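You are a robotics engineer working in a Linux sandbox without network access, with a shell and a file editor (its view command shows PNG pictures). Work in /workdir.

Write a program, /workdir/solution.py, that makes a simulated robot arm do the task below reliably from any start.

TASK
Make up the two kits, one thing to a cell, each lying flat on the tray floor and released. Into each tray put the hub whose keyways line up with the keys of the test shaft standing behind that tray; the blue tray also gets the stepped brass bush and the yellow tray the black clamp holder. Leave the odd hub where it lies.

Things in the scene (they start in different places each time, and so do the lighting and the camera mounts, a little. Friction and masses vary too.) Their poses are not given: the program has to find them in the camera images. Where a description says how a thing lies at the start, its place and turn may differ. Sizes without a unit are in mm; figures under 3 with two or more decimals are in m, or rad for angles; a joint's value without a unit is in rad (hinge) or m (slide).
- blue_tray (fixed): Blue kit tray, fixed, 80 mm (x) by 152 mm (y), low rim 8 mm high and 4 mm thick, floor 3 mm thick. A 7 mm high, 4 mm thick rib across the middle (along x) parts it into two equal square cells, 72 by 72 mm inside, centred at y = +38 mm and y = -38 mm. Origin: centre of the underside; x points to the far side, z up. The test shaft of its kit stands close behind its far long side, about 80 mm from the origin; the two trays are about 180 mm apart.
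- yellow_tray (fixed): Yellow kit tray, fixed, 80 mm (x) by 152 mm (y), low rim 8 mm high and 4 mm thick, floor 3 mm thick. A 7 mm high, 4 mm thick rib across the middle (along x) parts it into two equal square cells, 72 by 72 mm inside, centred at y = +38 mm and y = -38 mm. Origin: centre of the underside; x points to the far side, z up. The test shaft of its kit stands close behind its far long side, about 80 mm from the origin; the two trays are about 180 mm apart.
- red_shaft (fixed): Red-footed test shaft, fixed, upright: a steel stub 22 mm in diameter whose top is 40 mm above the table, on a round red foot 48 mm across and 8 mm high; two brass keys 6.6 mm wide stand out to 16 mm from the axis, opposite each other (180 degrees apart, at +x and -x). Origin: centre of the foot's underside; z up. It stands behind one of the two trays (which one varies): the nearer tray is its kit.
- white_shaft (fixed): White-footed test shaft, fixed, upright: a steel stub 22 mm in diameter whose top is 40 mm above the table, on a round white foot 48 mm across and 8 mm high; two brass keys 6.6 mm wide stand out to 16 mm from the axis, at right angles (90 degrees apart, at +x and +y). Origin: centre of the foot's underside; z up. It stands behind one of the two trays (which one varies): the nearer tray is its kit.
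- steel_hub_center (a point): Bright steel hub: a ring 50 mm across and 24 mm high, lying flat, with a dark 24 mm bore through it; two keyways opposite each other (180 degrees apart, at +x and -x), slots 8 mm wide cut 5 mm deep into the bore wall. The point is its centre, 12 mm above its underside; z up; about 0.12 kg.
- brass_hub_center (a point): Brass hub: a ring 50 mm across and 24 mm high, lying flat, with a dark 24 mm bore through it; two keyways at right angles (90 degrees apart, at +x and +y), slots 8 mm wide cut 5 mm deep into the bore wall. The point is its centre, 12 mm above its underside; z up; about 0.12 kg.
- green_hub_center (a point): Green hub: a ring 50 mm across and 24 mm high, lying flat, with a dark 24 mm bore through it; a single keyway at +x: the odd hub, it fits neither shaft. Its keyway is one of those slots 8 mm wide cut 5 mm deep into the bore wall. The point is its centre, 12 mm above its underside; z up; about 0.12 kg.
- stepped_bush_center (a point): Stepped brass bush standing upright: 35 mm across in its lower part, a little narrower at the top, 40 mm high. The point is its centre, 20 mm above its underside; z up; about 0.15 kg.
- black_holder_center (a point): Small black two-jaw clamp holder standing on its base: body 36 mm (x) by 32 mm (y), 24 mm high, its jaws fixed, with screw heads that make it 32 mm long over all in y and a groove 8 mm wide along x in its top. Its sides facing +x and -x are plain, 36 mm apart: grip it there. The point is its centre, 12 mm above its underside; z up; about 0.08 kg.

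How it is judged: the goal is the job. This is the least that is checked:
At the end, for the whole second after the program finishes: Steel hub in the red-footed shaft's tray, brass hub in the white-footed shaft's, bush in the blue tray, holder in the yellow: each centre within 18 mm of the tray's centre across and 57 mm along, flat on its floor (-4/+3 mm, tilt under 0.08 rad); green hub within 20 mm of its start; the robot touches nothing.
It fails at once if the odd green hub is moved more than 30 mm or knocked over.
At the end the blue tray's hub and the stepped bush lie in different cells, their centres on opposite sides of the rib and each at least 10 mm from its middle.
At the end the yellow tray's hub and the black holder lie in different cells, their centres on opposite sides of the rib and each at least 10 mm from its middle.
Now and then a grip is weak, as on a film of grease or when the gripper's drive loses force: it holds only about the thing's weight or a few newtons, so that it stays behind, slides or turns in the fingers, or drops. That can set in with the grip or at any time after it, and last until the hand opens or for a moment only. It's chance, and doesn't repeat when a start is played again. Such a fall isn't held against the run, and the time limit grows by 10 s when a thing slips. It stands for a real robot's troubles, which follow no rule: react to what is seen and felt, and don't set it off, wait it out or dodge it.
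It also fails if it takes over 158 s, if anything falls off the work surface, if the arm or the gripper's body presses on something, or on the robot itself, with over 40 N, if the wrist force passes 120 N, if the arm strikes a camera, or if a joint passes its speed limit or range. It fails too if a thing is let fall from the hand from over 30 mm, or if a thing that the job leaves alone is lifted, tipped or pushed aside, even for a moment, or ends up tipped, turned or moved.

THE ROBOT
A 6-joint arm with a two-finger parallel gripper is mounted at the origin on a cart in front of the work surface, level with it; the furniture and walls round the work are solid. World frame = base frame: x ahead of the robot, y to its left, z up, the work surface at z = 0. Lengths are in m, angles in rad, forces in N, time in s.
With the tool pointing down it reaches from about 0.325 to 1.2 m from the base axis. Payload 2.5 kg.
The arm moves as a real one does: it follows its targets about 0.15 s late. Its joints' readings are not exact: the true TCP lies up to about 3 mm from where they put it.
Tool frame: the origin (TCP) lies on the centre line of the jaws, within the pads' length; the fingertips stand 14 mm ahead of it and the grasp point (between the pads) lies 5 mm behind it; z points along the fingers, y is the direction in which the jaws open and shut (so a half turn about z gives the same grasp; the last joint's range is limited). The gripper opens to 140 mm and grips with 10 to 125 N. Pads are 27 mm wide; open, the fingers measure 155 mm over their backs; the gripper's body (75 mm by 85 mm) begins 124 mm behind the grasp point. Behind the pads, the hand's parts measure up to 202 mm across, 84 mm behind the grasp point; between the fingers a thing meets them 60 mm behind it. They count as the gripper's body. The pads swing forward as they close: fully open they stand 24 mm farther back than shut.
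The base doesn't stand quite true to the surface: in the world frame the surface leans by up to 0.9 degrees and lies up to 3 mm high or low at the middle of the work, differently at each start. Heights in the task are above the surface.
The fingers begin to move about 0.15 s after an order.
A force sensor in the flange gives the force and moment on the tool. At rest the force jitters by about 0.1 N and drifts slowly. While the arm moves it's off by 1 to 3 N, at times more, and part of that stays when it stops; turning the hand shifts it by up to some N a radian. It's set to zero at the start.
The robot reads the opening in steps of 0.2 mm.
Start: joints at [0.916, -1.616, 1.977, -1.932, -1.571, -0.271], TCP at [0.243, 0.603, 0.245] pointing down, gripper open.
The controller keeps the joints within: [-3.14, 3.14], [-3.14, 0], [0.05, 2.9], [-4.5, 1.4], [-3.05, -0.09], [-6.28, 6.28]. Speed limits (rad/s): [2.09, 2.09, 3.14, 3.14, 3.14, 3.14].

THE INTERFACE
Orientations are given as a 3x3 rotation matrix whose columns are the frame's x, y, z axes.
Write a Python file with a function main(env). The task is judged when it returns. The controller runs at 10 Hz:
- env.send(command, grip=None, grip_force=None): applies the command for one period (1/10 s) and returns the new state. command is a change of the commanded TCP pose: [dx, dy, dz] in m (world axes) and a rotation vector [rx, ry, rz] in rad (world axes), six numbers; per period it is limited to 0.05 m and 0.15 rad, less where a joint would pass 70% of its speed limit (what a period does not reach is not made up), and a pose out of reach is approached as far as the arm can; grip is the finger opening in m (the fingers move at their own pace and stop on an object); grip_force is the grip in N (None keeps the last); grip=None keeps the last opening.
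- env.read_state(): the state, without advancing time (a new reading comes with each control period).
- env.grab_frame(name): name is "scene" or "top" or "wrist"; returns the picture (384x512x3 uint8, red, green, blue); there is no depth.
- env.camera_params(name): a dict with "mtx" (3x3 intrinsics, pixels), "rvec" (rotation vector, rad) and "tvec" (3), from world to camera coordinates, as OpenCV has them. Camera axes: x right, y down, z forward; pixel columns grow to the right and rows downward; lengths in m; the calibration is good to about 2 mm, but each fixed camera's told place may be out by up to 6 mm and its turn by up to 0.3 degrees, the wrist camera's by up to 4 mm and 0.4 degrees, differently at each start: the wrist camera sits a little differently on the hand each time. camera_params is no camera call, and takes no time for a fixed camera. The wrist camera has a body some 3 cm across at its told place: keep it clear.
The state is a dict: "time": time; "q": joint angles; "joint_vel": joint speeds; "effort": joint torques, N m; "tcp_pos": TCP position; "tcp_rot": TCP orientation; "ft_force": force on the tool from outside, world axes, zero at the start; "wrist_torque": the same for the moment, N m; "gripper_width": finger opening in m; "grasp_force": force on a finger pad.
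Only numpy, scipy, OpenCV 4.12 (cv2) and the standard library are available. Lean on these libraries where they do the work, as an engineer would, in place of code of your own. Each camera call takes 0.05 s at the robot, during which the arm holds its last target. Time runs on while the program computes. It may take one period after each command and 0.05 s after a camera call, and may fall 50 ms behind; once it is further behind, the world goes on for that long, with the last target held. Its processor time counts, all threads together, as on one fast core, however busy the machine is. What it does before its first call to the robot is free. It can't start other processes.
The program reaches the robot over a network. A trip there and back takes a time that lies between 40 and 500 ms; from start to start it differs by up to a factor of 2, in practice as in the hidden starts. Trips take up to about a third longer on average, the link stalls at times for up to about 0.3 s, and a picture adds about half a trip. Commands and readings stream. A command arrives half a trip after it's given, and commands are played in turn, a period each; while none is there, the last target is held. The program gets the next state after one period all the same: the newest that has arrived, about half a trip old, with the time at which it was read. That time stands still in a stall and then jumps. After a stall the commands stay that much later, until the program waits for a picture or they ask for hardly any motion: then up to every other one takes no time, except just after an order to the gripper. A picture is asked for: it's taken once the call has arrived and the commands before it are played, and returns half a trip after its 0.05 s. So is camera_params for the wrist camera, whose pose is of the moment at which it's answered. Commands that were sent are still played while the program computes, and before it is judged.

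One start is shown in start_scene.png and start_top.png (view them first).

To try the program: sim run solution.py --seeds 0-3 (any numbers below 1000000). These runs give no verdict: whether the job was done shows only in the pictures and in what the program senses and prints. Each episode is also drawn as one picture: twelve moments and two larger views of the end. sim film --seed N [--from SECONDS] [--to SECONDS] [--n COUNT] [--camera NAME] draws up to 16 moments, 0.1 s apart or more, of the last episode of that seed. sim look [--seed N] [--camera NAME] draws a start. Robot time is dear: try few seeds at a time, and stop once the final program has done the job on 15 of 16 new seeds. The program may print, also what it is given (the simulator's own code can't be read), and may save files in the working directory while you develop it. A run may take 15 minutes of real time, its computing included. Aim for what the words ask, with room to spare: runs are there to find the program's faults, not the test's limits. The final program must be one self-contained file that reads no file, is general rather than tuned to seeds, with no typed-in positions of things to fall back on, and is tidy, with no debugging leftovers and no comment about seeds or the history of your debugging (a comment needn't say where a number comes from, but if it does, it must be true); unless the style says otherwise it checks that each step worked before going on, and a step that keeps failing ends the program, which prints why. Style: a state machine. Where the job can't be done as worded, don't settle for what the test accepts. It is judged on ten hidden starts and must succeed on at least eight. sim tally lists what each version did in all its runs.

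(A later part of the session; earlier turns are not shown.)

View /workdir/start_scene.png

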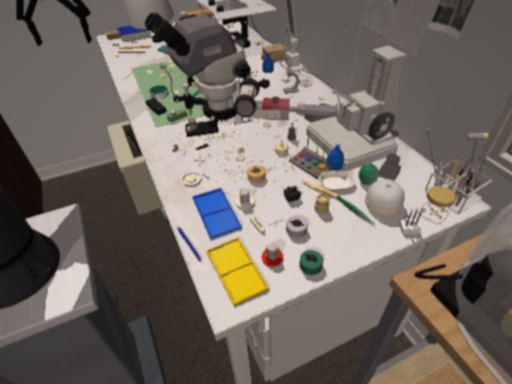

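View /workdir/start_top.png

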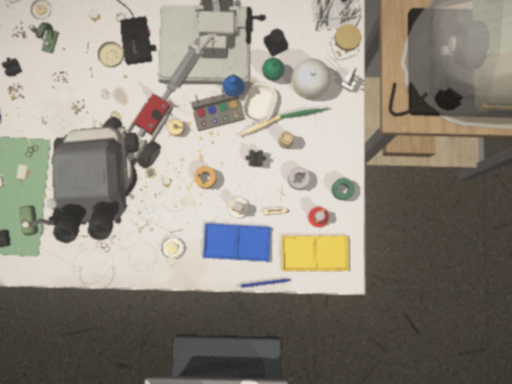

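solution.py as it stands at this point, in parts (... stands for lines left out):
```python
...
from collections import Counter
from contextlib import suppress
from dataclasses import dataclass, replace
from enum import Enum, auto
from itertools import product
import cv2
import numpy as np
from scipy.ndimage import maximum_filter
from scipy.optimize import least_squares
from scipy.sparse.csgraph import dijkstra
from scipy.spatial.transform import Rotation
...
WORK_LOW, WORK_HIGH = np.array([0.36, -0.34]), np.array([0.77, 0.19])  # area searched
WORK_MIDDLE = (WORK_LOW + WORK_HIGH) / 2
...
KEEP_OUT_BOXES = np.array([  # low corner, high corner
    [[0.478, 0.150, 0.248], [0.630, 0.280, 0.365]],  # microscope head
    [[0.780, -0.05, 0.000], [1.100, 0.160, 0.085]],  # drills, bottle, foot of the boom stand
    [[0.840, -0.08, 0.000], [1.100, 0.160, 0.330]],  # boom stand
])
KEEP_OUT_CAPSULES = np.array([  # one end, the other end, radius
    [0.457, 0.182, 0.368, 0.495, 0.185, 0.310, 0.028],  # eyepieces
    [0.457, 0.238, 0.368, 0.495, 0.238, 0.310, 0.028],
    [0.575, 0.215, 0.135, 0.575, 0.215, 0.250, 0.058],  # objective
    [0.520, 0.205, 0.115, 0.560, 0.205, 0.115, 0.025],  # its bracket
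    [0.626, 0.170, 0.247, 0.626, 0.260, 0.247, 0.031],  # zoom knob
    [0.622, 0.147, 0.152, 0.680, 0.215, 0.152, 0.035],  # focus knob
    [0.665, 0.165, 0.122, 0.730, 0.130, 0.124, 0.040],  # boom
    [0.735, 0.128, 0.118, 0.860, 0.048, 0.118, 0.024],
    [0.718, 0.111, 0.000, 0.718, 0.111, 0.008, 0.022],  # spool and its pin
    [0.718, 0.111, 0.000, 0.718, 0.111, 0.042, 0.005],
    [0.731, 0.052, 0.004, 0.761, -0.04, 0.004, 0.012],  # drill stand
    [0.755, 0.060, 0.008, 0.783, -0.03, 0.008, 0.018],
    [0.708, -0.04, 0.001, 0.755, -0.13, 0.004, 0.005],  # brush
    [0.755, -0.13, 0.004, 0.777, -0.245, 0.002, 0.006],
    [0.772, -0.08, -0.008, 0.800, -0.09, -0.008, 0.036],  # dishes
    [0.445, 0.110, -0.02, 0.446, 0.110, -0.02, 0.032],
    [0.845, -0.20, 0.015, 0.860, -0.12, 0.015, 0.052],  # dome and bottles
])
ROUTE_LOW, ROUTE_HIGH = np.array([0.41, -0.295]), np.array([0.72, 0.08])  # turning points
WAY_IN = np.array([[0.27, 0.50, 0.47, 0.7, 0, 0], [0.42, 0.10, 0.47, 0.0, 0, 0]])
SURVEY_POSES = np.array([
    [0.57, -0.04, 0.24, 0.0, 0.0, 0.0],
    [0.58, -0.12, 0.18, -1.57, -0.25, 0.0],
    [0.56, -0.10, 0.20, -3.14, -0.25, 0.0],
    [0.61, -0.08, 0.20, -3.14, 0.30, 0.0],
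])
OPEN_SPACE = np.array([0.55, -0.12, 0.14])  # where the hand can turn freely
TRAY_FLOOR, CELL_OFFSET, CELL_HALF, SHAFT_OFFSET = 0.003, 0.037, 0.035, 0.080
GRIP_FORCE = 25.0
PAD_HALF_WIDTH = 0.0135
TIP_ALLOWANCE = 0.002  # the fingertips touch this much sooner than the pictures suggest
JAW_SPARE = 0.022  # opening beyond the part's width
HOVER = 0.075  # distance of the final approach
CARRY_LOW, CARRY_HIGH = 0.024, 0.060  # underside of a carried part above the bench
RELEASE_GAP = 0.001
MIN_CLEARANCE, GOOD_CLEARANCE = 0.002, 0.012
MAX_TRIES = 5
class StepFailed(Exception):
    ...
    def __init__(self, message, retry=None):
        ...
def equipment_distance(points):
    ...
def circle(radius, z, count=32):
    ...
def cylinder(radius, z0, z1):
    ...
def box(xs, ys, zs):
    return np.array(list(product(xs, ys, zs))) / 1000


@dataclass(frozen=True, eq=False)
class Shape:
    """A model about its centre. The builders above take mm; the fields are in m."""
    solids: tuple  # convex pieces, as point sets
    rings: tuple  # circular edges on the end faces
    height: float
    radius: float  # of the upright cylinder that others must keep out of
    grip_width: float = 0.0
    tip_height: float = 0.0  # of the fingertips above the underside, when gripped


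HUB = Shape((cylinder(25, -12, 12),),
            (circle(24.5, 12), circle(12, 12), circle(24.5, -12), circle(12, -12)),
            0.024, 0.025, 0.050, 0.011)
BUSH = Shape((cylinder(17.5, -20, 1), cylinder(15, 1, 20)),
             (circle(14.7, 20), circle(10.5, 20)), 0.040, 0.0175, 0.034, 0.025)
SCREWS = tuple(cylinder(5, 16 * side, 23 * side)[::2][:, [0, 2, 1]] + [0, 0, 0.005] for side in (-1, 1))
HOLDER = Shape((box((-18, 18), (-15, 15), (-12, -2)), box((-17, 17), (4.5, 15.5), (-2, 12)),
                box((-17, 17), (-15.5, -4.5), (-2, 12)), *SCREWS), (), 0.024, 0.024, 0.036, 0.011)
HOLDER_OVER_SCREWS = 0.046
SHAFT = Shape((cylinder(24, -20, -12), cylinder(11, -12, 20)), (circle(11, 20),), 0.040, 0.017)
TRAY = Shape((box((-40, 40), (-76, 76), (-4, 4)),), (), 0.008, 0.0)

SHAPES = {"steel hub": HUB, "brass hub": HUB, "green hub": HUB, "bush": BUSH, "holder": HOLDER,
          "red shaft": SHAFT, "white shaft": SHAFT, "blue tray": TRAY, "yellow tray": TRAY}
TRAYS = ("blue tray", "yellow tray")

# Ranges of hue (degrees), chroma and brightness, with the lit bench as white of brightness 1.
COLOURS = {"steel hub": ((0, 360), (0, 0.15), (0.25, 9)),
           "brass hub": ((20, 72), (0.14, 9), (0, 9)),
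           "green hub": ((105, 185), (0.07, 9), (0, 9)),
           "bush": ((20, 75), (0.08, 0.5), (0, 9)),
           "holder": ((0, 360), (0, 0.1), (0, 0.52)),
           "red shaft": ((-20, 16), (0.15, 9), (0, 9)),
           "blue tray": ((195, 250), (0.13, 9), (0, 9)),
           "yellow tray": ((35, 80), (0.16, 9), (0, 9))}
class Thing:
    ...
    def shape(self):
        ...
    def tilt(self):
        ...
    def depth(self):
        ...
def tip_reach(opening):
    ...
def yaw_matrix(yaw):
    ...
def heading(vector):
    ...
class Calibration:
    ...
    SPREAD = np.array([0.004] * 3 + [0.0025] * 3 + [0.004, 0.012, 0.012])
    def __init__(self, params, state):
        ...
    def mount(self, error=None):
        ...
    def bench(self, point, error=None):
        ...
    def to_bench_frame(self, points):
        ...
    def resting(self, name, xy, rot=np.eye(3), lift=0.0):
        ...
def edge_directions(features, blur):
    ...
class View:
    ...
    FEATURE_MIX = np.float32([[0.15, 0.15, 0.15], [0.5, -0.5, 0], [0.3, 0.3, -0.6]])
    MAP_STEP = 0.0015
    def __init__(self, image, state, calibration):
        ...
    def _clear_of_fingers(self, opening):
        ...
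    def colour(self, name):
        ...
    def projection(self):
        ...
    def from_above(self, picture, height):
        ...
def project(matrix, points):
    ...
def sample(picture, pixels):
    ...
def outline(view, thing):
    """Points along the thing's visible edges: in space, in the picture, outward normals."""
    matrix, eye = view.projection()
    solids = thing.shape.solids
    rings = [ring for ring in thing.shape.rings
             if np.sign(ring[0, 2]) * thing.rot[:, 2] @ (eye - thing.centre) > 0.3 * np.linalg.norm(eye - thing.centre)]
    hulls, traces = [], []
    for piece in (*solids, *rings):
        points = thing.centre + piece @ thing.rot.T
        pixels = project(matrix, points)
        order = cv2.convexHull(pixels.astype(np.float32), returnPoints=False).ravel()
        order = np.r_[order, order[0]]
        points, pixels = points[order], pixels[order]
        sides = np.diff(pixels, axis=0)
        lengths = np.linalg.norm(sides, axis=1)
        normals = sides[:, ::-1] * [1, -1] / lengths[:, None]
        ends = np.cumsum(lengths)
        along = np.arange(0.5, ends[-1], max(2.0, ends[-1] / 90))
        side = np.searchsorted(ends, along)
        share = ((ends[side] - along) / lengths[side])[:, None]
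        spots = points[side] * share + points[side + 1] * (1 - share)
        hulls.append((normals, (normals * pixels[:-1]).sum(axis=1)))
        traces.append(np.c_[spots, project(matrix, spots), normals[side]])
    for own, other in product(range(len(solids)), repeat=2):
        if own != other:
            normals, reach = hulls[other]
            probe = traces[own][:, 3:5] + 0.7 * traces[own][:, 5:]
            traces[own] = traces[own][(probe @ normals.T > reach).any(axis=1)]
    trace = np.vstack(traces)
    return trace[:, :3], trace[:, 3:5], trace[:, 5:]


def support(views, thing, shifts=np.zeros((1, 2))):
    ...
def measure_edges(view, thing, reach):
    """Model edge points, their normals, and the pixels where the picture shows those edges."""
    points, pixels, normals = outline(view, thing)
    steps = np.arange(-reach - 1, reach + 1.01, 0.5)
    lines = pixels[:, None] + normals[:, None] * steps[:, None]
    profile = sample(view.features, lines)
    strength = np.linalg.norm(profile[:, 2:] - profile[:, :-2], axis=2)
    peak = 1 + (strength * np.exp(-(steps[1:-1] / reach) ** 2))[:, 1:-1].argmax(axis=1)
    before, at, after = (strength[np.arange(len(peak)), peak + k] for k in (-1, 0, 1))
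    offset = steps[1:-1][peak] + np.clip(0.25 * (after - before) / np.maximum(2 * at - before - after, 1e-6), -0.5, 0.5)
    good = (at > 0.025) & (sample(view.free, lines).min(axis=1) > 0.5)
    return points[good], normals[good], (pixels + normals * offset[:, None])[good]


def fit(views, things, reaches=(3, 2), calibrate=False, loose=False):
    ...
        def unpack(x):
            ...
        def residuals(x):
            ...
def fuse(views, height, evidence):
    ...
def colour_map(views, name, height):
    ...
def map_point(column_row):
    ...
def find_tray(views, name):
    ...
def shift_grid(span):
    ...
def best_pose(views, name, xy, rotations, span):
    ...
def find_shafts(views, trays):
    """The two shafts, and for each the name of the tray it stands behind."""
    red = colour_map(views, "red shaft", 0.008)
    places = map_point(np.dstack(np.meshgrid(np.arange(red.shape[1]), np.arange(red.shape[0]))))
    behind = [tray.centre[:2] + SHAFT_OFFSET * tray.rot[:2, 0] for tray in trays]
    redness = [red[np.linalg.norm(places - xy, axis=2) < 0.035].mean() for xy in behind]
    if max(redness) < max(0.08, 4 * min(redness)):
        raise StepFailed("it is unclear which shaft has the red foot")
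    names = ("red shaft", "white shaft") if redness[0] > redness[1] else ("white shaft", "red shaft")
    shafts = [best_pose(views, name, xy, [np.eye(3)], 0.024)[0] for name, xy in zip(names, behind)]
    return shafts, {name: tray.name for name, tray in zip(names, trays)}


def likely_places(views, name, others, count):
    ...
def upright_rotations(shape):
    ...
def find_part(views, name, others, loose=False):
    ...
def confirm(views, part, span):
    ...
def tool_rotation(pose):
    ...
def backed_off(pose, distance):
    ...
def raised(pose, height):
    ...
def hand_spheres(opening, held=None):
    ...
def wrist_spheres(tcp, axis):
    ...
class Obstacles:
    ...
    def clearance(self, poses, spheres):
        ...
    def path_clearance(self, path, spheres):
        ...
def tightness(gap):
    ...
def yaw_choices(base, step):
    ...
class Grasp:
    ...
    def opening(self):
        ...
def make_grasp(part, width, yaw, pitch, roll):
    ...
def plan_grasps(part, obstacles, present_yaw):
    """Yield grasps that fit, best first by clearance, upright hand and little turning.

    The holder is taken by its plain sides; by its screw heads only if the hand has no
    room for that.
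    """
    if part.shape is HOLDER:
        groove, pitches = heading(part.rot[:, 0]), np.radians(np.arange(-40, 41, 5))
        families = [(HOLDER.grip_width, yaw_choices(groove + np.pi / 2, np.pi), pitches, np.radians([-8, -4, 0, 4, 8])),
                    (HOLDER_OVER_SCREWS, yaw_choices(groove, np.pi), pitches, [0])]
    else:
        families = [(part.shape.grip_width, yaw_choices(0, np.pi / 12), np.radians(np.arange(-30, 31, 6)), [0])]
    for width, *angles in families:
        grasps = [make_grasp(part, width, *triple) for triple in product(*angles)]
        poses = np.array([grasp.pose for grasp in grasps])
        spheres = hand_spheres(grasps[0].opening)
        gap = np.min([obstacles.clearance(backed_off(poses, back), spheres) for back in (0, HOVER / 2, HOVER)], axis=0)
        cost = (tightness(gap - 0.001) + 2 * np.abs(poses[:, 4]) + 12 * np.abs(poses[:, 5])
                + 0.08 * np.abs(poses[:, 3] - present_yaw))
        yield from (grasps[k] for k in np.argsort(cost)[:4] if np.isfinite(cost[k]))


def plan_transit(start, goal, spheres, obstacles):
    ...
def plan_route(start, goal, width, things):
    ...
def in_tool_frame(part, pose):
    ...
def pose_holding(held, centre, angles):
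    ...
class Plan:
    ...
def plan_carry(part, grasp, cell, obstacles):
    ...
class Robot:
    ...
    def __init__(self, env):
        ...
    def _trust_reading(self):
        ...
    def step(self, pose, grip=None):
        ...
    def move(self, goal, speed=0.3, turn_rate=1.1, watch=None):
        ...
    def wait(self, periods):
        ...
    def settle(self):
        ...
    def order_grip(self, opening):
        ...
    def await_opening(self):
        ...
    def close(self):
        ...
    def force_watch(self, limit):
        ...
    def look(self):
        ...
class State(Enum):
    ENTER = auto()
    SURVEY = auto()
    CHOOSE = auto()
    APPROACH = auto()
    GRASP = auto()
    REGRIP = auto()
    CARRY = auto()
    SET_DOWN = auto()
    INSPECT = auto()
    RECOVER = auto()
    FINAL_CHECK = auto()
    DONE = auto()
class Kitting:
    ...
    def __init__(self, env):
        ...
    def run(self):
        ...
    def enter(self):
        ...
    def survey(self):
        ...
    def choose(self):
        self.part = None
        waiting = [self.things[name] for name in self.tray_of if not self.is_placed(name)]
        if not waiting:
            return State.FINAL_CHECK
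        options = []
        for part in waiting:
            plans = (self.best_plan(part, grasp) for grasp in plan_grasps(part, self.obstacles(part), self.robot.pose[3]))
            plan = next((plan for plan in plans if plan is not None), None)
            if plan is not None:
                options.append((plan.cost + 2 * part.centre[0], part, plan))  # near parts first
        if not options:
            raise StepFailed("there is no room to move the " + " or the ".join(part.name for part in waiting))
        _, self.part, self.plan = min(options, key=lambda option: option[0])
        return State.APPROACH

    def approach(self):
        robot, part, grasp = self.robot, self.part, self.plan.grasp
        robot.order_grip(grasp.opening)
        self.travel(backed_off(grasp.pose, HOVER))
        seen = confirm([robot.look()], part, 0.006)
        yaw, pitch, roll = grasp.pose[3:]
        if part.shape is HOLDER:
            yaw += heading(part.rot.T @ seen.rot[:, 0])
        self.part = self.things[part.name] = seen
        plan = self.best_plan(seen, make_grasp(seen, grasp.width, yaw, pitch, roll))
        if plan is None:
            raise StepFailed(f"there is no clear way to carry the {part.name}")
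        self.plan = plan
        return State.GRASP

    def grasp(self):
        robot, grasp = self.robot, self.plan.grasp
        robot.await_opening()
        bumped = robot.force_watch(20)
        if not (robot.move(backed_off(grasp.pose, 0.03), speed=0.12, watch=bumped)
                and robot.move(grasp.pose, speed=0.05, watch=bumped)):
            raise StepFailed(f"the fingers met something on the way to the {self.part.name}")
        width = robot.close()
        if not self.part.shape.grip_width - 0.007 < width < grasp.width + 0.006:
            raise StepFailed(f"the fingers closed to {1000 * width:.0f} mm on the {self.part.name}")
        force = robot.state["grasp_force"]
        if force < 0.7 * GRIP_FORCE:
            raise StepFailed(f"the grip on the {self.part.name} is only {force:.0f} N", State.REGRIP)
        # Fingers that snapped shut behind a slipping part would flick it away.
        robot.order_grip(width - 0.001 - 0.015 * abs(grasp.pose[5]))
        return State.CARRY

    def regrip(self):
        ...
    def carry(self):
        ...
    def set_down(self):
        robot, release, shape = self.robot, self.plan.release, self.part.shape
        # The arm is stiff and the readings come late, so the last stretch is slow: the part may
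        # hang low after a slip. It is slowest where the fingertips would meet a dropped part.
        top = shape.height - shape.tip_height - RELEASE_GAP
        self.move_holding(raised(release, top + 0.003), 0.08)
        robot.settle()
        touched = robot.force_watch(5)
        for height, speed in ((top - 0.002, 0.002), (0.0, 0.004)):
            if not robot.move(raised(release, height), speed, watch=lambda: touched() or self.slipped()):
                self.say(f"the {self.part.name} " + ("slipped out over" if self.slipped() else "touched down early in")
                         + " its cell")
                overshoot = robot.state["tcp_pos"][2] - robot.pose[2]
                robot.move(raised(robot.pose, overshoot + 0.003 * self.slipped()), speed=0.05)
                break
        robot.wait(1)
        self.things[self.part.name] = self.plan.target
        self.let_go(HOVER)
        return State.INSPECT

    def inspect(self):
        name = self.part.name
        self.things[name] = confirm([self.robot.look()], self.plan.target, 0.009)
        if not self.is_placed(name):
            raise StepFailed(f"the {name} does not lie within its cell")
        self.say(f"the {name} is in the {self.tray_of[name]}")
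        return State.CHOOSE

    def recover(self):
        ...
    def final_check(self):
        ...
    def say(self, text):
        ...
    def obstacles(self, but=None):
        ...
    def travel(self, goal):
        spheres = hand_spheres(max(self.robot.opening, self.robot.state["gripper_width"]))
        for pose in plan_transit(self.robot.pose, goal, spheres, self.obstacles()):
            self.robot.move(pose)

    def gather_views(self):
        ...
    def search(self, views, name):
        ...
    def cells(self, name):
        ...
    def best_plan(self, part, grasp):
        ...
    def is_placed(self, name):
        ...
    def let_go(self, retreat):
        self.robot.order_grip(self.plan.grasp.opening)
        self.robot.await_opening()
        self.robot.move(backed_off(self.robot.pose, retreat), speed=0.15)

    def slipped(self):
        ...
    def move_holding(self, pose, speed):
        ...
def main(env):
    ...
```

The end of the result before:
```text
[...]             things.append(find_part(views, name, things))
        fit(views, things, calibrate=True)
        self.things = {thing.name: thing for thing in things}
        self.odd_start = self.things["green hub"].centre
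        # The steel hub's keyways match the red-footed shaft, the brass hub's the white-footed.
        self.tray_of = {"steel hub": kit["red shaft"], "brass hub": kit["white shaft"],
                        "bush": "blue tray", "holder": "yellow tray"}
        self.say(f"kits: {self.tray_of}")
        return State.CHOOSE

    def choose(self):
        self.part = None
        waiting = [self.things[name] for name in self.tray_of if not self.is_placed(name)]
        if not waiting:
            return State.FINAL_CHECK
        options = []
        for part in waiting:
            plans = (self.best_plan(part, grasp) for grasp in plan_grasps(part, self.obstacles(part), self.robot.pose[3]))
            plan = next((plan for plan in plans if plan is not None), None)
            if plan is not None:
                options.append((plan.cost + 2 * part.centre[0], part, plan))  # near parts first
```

```bash
cd /workdir; python3 - <<'E'
t=open('solution.py').read()
def R(a,b):
    global t
    assert a in t,a
    t=t.replace(a,b)
R('''    rings = [ring for ring in thing.shape.rings
             if np.sign(ring[0, 2]) * thing.rot[:, 2] @ (eye - thing.centre) > 0.3 * np.linalg.norm(eye - thing.centre)]
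''','''    facing = thing.rot[:, 2] @ (eye - thing.centre) / np.linalg.norm(eye - thing.centre)
    rings = [ring for ring in thing.shape.rings if np.sign(ring[0, 2]) * facing > 0.3]
''')
R('''    offset = steps[1:-1][peak] + np.clip(0.25 * (after - before) / np.maximum(2 * at - before - after, 1e-6), -0.5, 0.5)
''','''    vertex = 0.25 * (after - before) / np.maximum(2 * at - before - after, 1e-6)
    offset = steps[1:-1][peak] + np.clip(vertex, -0.5, 0.5)
''')
R('''        groove, pitches = heading(part.rot[:, 0]), np.radians(np.arange(-40, 41, 5))
        families = [(HOLDER.grip_width, yaw_choices(groove + np.pi / 2, np.pi), pitches, np.radians([-8, -4, 0, 4, 8])),''','''        groove = heading(part.rot[:, 0])
        pitches, rolls = np.radians(np.arange(-40, 41, 5)), np.radians(np.arange(-8, 9, 4))
        families = [(HOLDER.grip_width, yaw_choices(groove + np.pi / 2, np.pi), pitches, rolls),''')
R('''        gap = np.min([obstacles.clearance(backed_off(poses, back), spheres) for back in (0, HOVER / 2, HOVER)], axis=0)''','''        gap = np.min([obstacles.clearance(backed_off(poses, back), spheres)
                      for back in np.linspace(0, HOVER, 4)], axis=0)''')
R('''            plans = (self.best_plan(part, grasp) for grasp in plan_grasps(part, self.obstacles(part), self.robot.pose[3]))
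''','''            grasps = plan_grasps(part, self.obstacles(part), self.robot.pose[3])
            plans = (self.best_plan(part, grasp) for grasp in grasps)
''')
R('''                self.say(f"the {self.part.name} " + ("slipped out over" if self.slipped() else "touched down early in")
                         + " its cell")
''','''                event = "slipped out" if self.slipped() else "touched down early"
                self.say(f"the {self.part.name} {event} at its cell")
''')
R('''        robot.order_grip(grasp.opening)
        self.travel(''','''        robot.order_grip(grasp.opening)
        robot.await_opening()
        self.travel(''')
R('''        robot.await_opening()
        bumped =''','''        bumped =''')
R('''hand_spheres(max(self.robot.opening, self.robot.state["gripper_width"]))''','''hand_spheres(self.robot.opening)''')
open('solution.py','w').write(t)
E
wc solution.py; awk 'length>115' solution.py; sed -n '110,325p;985,1080p' solution.py
cat > mc.py <<'E'
import numpy as np,solution as S,types,time,sys,cv2
from multiprocessing import Pool
poly=np.float32([[.565,.135],[.6,.135],[.665,.08],[.685,0.0],[.69,-.07],[.72,-.13],[.72,-.22],[.66,-.27],[.62,-.305],[.575,-.305],[.59,-.2],[.59,-.03]])
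def one(seed):
    g=np.random.default_rng(seed);cal=S.Calibration.__new__(S.Calibration);cal.error=np.r_[np.zeros(6),g.uniform(-1,1,3)*[.003,.011,.011]]
    T=[];tn=g.permutation(S.TRAYS);sn=g.permutation(['red shaft','white shaft'])
    for k,y in enumerate((-.035,-.218)):
        t=cal.resting(str(tn[k]),np.array([.447,y])+g.uniform(-.011,.011,2),S.yaw_matrix(g.uniform(-.08,.08)));T+=[t,cal.resting(str(sn[k]),t.centre[:2]+[.079,0]+g.uniform(-1,1,2)*[.004,.014])]
    while True:
        P=[]
        for _ in range(300):
            p=g.uniform([.56,-.31],[.73,.14])
            if cv2.pointPolygonTest(poly,tuple(p),False)>0 and all(np.linalg.norm(p-q)>.08 for q in P) and all(np.linalg.norm(p-t.centre[:2])>.068 for t in T): P.append(p)
            if len(P)==5:break
        if len(P)==5:break
    for n,p in zip(g.permutation(['green hub','holder','brass hub','bush','steel hub']),P): T.append(cal.resting(str(n),p,S.yaw_matrix(g.uniform(0,6.28))))
    k=S.Kitting.__new__(S.Kitting);k.calibration=cal;k.things={t.name:t for t in T};kit=dict(zip(sn,tn))
    k.tray_of={"steel hub":kit["red shaft"],"brass hub":kit["white shaft"],"bush":"blue tray","holder":"yellow tray"}
    k.robot=types.SimpleNamespace(pose=S.SURVEY_POSES[-1]);hi=scr=0;roll=0
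    try:
        while k.choose() is S.State.APPROACH:
            p=k.plan;S.plan_transit(k.robot.pose,S.backed_off(p.grasp.pose,S.HOVER),S.hand_spheres(p.grasp.opening),k.obstacles())
            hi+=p.path[0][2]-p.grasp.pose[2]>.04;scr+=p.grasp.width==.046;roll+=p.grasp.pose[5]!=0
            k.things[k.part.name]=p.target;k.robot.pose=S.backed_off(p.release,S.HOVER)
        for v in sorted(S.SURVEY_POSES,key=lambda q:abs(q[3]-k.robot.pose[3])): S.plan_transit(k.robot.pose,v,S.hand_spheres(.072),k.obstacles());k.robot.pose=v
    except S.StepFailed as e: print(seed,e,[(t.name,t.centre[:2].round(3)) for t in k.things.values() if 'tray' not in t.name]);return 1,hi,scr,roll
    return 0,hi,scr,roll
if __name__=='__main__': print('stuck, high carries, screw grips, rolled per episode',np.mean(Pool(4).map(one,range(400)),0))
E
OMP_NUM_THREADS=1 OPENBLAS_NUM_THREADS=1 python3 mc.py
```

```text
 1076  5885 50335 solution.py
        inside = any(np.abs((base - cell) @ tray.rot[:2, :2]).max() < CELL_HALF + 0.002 for cell in self.cells(name))


@dataclass(frozen=True, eq=False)
class Shape:
    """A model about its centre. The builders above take mm; the fields are in m."""
    solids: tuple  # convex pieces, as point sets
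    rings: tuple  # circular edges on the end faces
    height: float
    radius: float  # of the upright cylinder that others must keep out of
    grip_width: float = 0.0
    tip_height: float = 0.0  # of the fingertips above the underside, when gripped


HUB = Shape((cylinder(25, -12, 12),),
            (circle(24.5, 12), circle(12, 12), circle(24.5, -12), circle(12, -12)),
            0.024, 0.025, 0.050, 0.011)
BUSH = Shape((cylinder(17.5, -20, 1), cylinder(15, 1, 20)),
             (circle(14.7, 20), circle(10.5, 20)), 0.040, 0.0175, 0.034, 0.025)
SCREWS = tuple(cylinder(5, 16 * side, 23 * side)[::2][:, [0, 2, 1]] + [0, 0, 0.005] for side in (-1, 1))
HOLDER = Shape((box((-18, 18), (-15, 15), (-12, -2)), box((-17, 17), (4.5, 15.5), (-2, 12)),
                box((-17, 17), (-15.5, -4.5), (-2, 12)), *SCREWS), (), 0.024, 0.024, 0.036, 0.011)
HOLDER_OVER_SCREWS = 0.046
SHAFT = Shape((cylinder(24, -20, -12), cylinder(11, -12, 20)), (circle(11, 20),), 0.040, 0.017)
TRAY = Shape((box((-40, 40), (-76, 76), (-4, 4)),), (), 0.008, 0.0)

SHAPES = {"steel hub": HUB, "brass hub": HUB, "green hub": HUB, "bush": BUSH, "holder": HOLDER,
          "red shaft": SHAFT, "white shaft": SHAFT, "blue tray": TRAY, "yellow tray": TRAY}
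TRAYS = ("blue tray", "yellow tray")

# Ranges of hue (degrees), chroma and brightness, with the lit bench as white of brightness 1.
COLOURS = {"steel hub": ((0, 360), (0, 0.15), (0.25, 9)),
           "brass hub": ((20, 72), (0.14, 9), (0, 9)),
           "green hub": ((105, 185), (0.07, 9), (0, 9)),
           "bush": ((20, 75), (0.08, 0.5), (0, 9)),
           "holder": ((0, 360), (0, 0.1), (0, 0.52)),
           "red shaft": ((-20, 16), (0.15, 9), (0, 9)),
           "blue tray": ((195, 250), (0.13, 9), (0, 9)),
           "yellow tray": ((35, 80), (0.16, 9), (0, 9))}


@dataclass(eq=False)
class Thing:
    name: str
    centre: np.ndarray
    rot: np.ndarray

    @property
    def shape(self):
        return SHAPES[self.name]

    @property
    def tilt(self):
        return np.arccos(np.clip(self.rot[2, 2], -1, 1))

    @property
    def depth(self):
        """How far its lowest point lies below its centre."""
        return -min((solid @ self.rot[2]).min() for solid in self.shape.solids)


def tip_reach(opening):
    """How far the fingertips stand ahead of the TCP."""
    return 0.014 - 0.024 * (opening / 0.14) ** 2.4


def yaw_matrix(yaw):
    return Rotation.from_euler("z", yaw).as_matrix()


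def heading(vector):
    return np.arctan2(vector[1], vector[0])


# ------------------------------------------------------------------------------- vision

class Calibration:
    """The wrist camera's pose on the hand and the plane of the bench.

    error holds the camera's turn (3) and shift (3) from its told pose, then the bench's
    height in the middle of the work and its two slopes.
    """
    SPREAD = np.array([0.004] * 3 + [0.0025] * 3 + [0.004, 0.012, 0.012])

    def __init__(self, params, state):
        world_from_camera = cv2.Rodrigues(np.asarray(params["rvec"], float))[0].T
        place = -world_from_camera @ np.ravel(params["tvec"])
        self.intrinsics = np.asarray(params["mtx"], float)
        self.told_rot = state["tcp_rot"].T @ world_from_camera
        self.told_pos = state["tcp_rot"].T @ (place - state["tcp_pos"])
        self.error = np.zeros(9)

    def mount(self, error=None):
        error = self.error if error is None else error
        return self.told_rot @ cv2.Rodrigues(error[:3])[0], self.told_pos + error[3:6]

    def bench(self, point, error=None):
        error = self.error if error is None else error
        return error[6] + (np.asarray(point)[..., :2] - WORK_MIDDLE) @ error[7:9]

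    def to_bench_frame(self, points):
        height = (points[..., 2] - self.bench(points))[..., None]
        return np.concatenate([points[..., :2] + height * self.error[7:9], height], axis=-1)

    def resting(self, name, xy, rot=np.eye(3), lift=0.0):
        thing = Thing(name, np.r_[xy[:2], 0.0], rot)
        thing.centre[2] = self.bench(xy) + thing.depth + lift
        return thing


def edge_directions(features, blur):
    """Per pixel: cos and sin of twice the gradient's direction, fading where it is weak."""
    gx = cv2.Scharr(features, -1, 1, 0, scale=1 / 32)
    gy = cv2.Scharr(features, -1, 0, 1, scale=1 / 32)
    total = np.ones((1, 3), np.float32)
    xx, yy, xy = (cv2.GaussianBlur(cv2.transform(product_, total), None, blur)
                  for product_ in (gx * gx, gy * gy, gx * gy))
    return np.dstack([xx - yy, 2 * xy]) / (xx + yy + 0.012 ** 2)[..., None]


class View:
    """A wrist picture, the hand's pose when it was taken, and maps made from it."""
    # Brightness counts for less than colour, which shadows leave alone.
    FEATURE_MIX = np.float32([[0.15, 0.15, 0.15], [0.5, -0.5, 0], [0.3, 0.3, -0.6]])
    MAP_STEP = 0.0015

    def __init__(self, image, state, calibration):
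        self.calibration = calibration
        self.tcp_pos, self.tcp_rot = state["tcp_pos"], state["tcp_rot"]
        sample = image[::4, ::4].reshape(-1, 3)
        paleness = sample.min(axis=1)
        low, high = np.percentile(paleness, [80, 96])
        white = sample[(paleness >= low) & (paleness <= high)].mean(axis=0)
        self.rgb = image.astype(np.float32) / white.astype(np.float32)
        self.features = cv2.transform(np.log(self.rgb + 0.15), self.FEATURE_MIX)
        self.edges = edge_directions(self.features, 0.8)
        self.free = self._clear_of_fingers(state["gripper_width"])
        self.hsv = cv2.cvtColor(self.rgb, cv2.COLOR_RGB2HSV)

    def _clear_of_fingers(self, opening):
        """1 where the picture shows the scene, 0 on the fingers and at its border."""
        half, tip = opening / 2, tip_reach(opening)
        pad = [[x, half + y, tip - back] for x in (-PAD_HALF_WIDTH, PAD_HALF_WIDTH)
               for y in (0, 0.008) for back in (0, 0.065)]
        links = [[x, y, z] for x in (-0.018, 0.018) for y, z in (
            (half + 0.004, tip - 0.065), (half + 0.025, tip - 0.065), (half + 0.033, tip - 0.1),
            (0.07, -0.13), (0.022, -0.13))]
        rot, pos = self.calibration.mount()
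        matrix = self.calibration.intrinsics @ np.c_[rot.T, -rot.T @ pos]
        covered = np.zeros(self.rgb.shape[:2], np.uint8)
        for piece, side in product((pad, links), (-1, 1)):
            pixels = project(matrix, np.array(piece) * [1, side, 1])
            cv2.fillConvexPoly(covered, cv2.convexHull(np.round(pixels).astype(np.int32)), 1)
        covered[[0, -1]], covered[:, [0, -1]], covered[int(0.9 * len(covered)):] = 1, 1, 1
        return 1 - cv2.dilate(covered, np.ones((11, 11), np.uint8)).astype(np.float32)

    def colour(self, name):
        """1 where a pixel has a colour that the named thing may have."""
        hue, saturation, value = cv2.split(self.hsv)
        hues, chromas, values = COLOURS[name]
        chroma = saturation * value
        return (((hue - hues[0]) % 360 <= hues[1] - hues[0]) & (chroma >= chromas[0]) & (chroma < chromas[1])
                & (value >= values[0]) & (value < values[1])).astype(np.float32)

    def projection(self):
        """The 3x4 camera matrix and the camera's place."""
        rot, pos = self.calibration.mount()
        rot, pos = self.tcp_rot @ rot, self.tcp_pos + self.tcp_rot @ pos
        return self.calibration.intrinsics @ np.c_[rot.T, -rot.T @ pos], pos

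    def from_above(self, picture, height):
        """Resample a map onto the work area at a height: column is x, row is y."""
        step, (slope_x, slope_y) = self.MAP_STEP, self.calibration.error[7:9]
        plane = np.array([[step, 0, WORK_LOW[0]], [0, step, WORK_LOW[1]],
                          [step * slope_x, step * slope_y, self.calibration.bench(WORK_LOW) + height],
                          [0, 0, 1]])
        size = tuple(int(n) for n in (WORK_HIGH - WORK_LOW) / step)
        return cv2.warpPerspective(picture, self.projection()[0] @ plane, size,
                                   flags=cv2.INTER_LINEAR | cv2.WARP_INVERSE_MAP)


def project(matrix, points):
    homogeneous = points @ matrix[:, :3].T + matrix[:, 3]
    return homogeneous[..., :2] / homogeneous[..., 2:]


def sample(picture, pixels):
    """Interpolate a picture at a 2D array of pixel positions."""
    return cv2.remap(picture, pixels.astype(np.float32), None, cv2.INTER_LINEAR)


def outline(view, thing):
    """Points along the thing's visible edges: in space, in the picture, outward normals."""
    matrix, eye = view.projection()
    solids = thing.shape.solids
    facing = thing.rot[:, 2] @ (eye - thing.centre) / np.linalg.norm(eye - thing.centre)
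    rings = [ring for ring in thing.shape.rings if np.sign(ring[0, 2]) * facing > 0.3]
    hulls, traces = [], []
    for piece in (*solids, *rings):
        points = thing.centre + piece @ thing.rot.T
        pixels = project(matrix, points)
        order = cv2.convexHull(pixels.astype(np.float32), returnPoints=False).ravel()
        order = np.r_[order, order[0]]
        points, pixels = points[order], pixels[order]
        sides = np.diff(pixels, axis=0)
        lengths = np.linalg.norm(sides, axis=1)
        normals = sides[:, ::-1] * [1, -1] / lengths[:, None]
        ends = np.cumsum(lengths)
        along = np.arange(0.5, ends[-1], max(2.0, ends[-1] / 90))
        side = np.searchsorted(ends, along)
        share = ((ends[side] - along) / lengths[side])[:, None]
        spots = points[side] * share + points[side + 1] * (1 - share)
        hulls.append((normals, (normals * pixels[:-1]).sum(axis=1)))
        traces.append(np.c_[spots, project(matrix, spots), normals[side]])
    for own, other in product(range(len(solids)), repeat=2):
        if own != other:
            normals, reach = hulls[other]
        self.let_go(max(HOVER + 0.025 - height, 0))
        for views in self.gather_views():
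            with suppress(StepFailed):
                self.search(views, self.part.name)
                return State.CHOOSE
        raise StepFailed(f"the {self.part.name} is not to be seen standing on the bench")

    def final_check(self):
        unseen = ["green hub", *self.tray_of]
        for views in self.gather_views():
            for name in list(unseen):
                with suppress(StepFailed):
                    self.things[name] = confirm(views, self.things[name], 0.009)
                    unseen.remove(name)
            if not unseen:
                break
        for name in unseen:
            self.search(views, name)
        stray = [name for name in self.tray_of if not self.is_placed(name)]
        if stray:
            raise StepFailed("not in place: " + ", ".join(stray), State.CHOOSE)
        moved = np.linalg.norm(self.things["green hub"].centre - self.odd_start)
        self.say(f"both kits are complete; the odd hub lies {1000 * moved:.0f} mm from its start")
        return State.DONE

    # Helpers

    def say(self, text):
        print(f"[{self.robot.state['time']:5.1f} s] {text}")

    def obstacles(self, but=None):
        things = [thing for thing in self.things.values() if thing.shape is not TRAY and thing is not but]
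        return Obstacles(things, self.calibration)

    def travel(self, goal):
        spheres = hand_spheres(self.robot.opening)
        for pose in plan_transit(self.robot.pose, goal, spheres, self.obstacles()):
            self.robot.move(pose)

    def gather_views(self):
        """Look from one survey pose after another; yield the views so far, from two on."""
        views = []
        for pose in sorted(SURVEY_POSES, key=lambda pose: abs(pose[3] - self.robot.pose[3])):
            self.travel(pose)
            views.append(self.robot.look())
            if len(views) >= 2:
                yield views

    def search(self, views, name):
        others = [thing for thing in self.things.values() if thing.name != name]
        self.things[name] = find_part(views, name, others, loose=True)

    def cells(self, name):
        tray = self.things[self.tray_of[name]]
        return [tray.centre[:2] + side * CELL_OFFSET * tray.rot[:2, 1] for side in (-1, 1)]

    def best_plan(self, part, grasp):
        """The best way to a free cell of the part's tray, or None."""
        obstacles = self.obstacles(part)
        free = [cell for cell in self.cells(part.name)
                if all(np.linalg.norm(other.centre[:2] - cell) > CELL_HALF + other.shape.radius
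                       for other in obstacles.things if other.name in self.tray_of)]
        plans = [plan_carry(part, grasp, cell, obstacles) for cell in free]
        middle = np.mean([self.things[name].centre for name in TRAYS], axis=0)
        # Outer cells first: the way between the shafts leads past the inner ones.
        return min((plan for plan in plans if plan is not None), default=None,
                   key=lambda plan: plan.cost - 5 * np.linalg.norm(plan.target.centre - middle))

    def is_placed(self, name):
        """Whether the part stands upright within the walls of a cell of its own tray."""
        part, tray = self.things[name], self.things[self.tray_of[name]]
        base = (part.centre + part.shape.solids[0] @ part.rot.T)[:, :2]
        inside = any(np.abs((base - cell) @ tray.rot[:2, :2]).max() < CELL_HALF + 0.002 for cell in self.cells(name))
        return inside and part.tilt < 0.08

    def let_go(self, retreat):
        self.robot.order_grip(self.plan.grasp.opening)
        self.robot.await_opening()
        self.robot.move(backed_off(self.robot.pose, retreat), speed=0.15)

    def slipped(self):
        return self.robot.state["grasp_force"] < 0.3

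    def move_holding(self, pose, speed):
        while not self.robot.move(pose, speed, turn_rate=0.9, watch=self.slipped):
            self.robot.settle()
            if self.slipped():
                raise StepFailed(f"the {self.part.name} slipped out of the fingers")


def main(env):
    Kitting(env).run()
stuck, high carries, screw grips, rolled per episode [0.     0.0725 0.0125 0.02  ]
```

```bash
cd /workdir; python3 - <<'E'
t=open('solution.py').read()
a=t.index("    def is_placed");b=t.index("    def let_go")
t=t[:a]+'''    def is_placed(self, name):
        """Whether the part stands upright and clear of the walls in a cell of its own tray."""
        part, tray = self.things[name], self.things[self.tray_of[name]]
        offset = min(np.abs((part.centre[:2] - cell) @ tray.rot[:2, :2]).max() for cell in self.cells(name))
        return offset < CELL_HALF - HUB.radius - 0.001 and part.tilt < 0.08

'''+t[b:]
t=t.replace("""        sample = image[::4, ::4].reshape(-1, 3)
        paleness = sample.min(axis=1)""","""        pixels = image[::4, ::4].reshape(-1, 3)
        paleness = pixels.min(axis=1)""").replace("white = sample[(","white = pixels[(")
t=t.replace("""cv2.transform(product_, total), None, blur)
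                  for product_ in""","""cv2.transform(term, total), None, blur)
                  for term in""")
t=t.replace("does not lie within its cell","does not lie in the middle of its cell")
open('solution.py','w').write(t)
E
md5sum solution.py; sim run solution.py --seeds 1000-1007 > a1.txt; grep -v -e printed -e "is in the" a1.txt | cut -c1-170
```

```text
94a37cf5515d449459367af9fb888ca5  solution.py
seed 1000: ran (97.98 s, 1.85 s of it while the program computed)
  peaks (forces smoothed over 0.04 s; joint_speed as a share of its limit): {'wrist_N': 7.19, 'joint_speed': 0.45}
    [ 13.7 s] kits: {'steel hub': 'blue tray', 'brass hub': 'yellow tray', 'bush': 'blue tray', 'holder': 'yellow tray'}
    [ 96.4 s] both kits are complete; the odd hub lies 0 mm from its start
seed 1001: ran (91.84 s, 1.7 s of it while the program computed)
  peaks (forces smoothed over 0.04 s; joint_speed as a share of its limit): {'wrist_N': 7.28, 'joint_speed': 0.45}
    [ 12.9 s] kits: {'steel hub': 'blue tray', 'brass hub': 'yellow tray', 'bush': 'blue tray', 'holder': 'yellow tray'}
    [ 90.4 s] both kits are complete; the odd hub lies 0 mm from its start
seed 1002: ran (92.17 s, 1.81 s of it while the program computed)
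  peaks (forces smoothed over 0.04 s; joint_speed as a share of its limit): {'wrist_N': 7.38, 'joint_speed': 0.45}
    [ 12.9 s] kits: {'steel hub': 'blue tray', 'brass hub': 'yellow tray', 'bush': 'blue tray', 'holder': 'yellow tray'}
    [ 90.7 s] both kits are complete; the odd hub lies 0 mm from its start
seed 1003: ran (99.79 s, 2.12 s of it while the program computed)
  peaks (forces smoothed over 0.04 s; joint_speed as a share of its limit): {'wrist_N': 7.22, 'joint_speed': 0.45}
    [ 14.1 s] kits: {'steel hub': 'yellow tray', 'brass hub': 'blue tray', 'bush': 'blue tray', 'holder': 'yellow tray'}
    [ 98.2 s] both kits are complete; the odd hub lies 0 mm from its start
seed 1004: ran (101.02 s, 1.64 s of it while the program computed)
  peaks (forces smoothed over 0.04 s; joint_speed as a share of its limit): {'wrist_N': 7.38, 'joint_speed': 0.45}
    [ 13.4 s] kits: {'steel hub': 'blue tray', 'brass hub': 'yellow tray', 'bush': 'blue tray', 'holder': 'yellow tray'}
    [ 57.8 s] GRASP failed: the grip on the bush is only 6 N
    [ 99.5 s] both kits are complete; the odd hub lies 0 mm from its start
seed 1005: ran (96.2 s, 2.0 s of it while the program computed)
  peaks (forces smoothed over 0.04 s; joint_speed as a share of its limit): {'wrist_N': 7.05, 'joint_speed': 0.45}
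    [ 13.2 s] kits: {'steel hub': 'blue tray', 'brass hub': 'yellow tray', 'bush': 'blue tray', 'holder': 'yellow tray'}
    [ 94.7 s] both kits are complete; the odd hub lies 0 mm from its start
seed 1006: ran (113.57 s, 2.08 s of it while the program computed)
  peaks (forces smoothed over 0.04 s; joint_speed as a share of its limit): {'wrist_N': 7.73, 'joint_speed': 0.45}
    [ 14.2 s] kits: {'steel hub': 'blue tray', 'brass hub': 'yellow tray', 'bush': 'blue tray', 'holder': 'yellow tray'}
    [ 83.0 s] CARRY failed: the brass hub slipped out of the fingers
    [112.0 s] both kits are complete; the odd hub lies 0 mm from its start
seed 1007: ran (98.52 s, 1.95 s of it while the program computed)
  peaks (forces smoothed over 0.04 s; joint_speed as a share of its limit): {'wrist_N': 8.9, 'joint_speed': 0.45}
    [ 12.9 s] kits: {'steel hub': 'yellow tray', 'brass hub': 'blue tray', 'bush': 'blue tray', 'holder': 'yellow tray'}
    [ 56.7 s] GRASP failed: the grip on the holder is only 6 N
    [ 97.0 s] both kits are complete; the odd hub lies 0 mm from its start
seed 1000 drawn, picture: /workdir/pics/film_34_1000.png
seed 1001 drawn, picture: /workdir/pics/film_34_1001.png
seed 1002 drawn, picture: /workdir/pics/film_34_1002.png
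seed 1003 drawn, picture: /workdir/pics/film_34_1003.png
seed 1004 drawn, picture: /workdir/pics/film_34_1004.png
seed 1005 drawn, picture: /workdir/pics/film_34_1005.png
seed 1006 drawn, picture: /workdir/pics/film_34_1006.png
seed 1007 drawn, picture: /workdir/pics/film_34_1007.png
8 run
```

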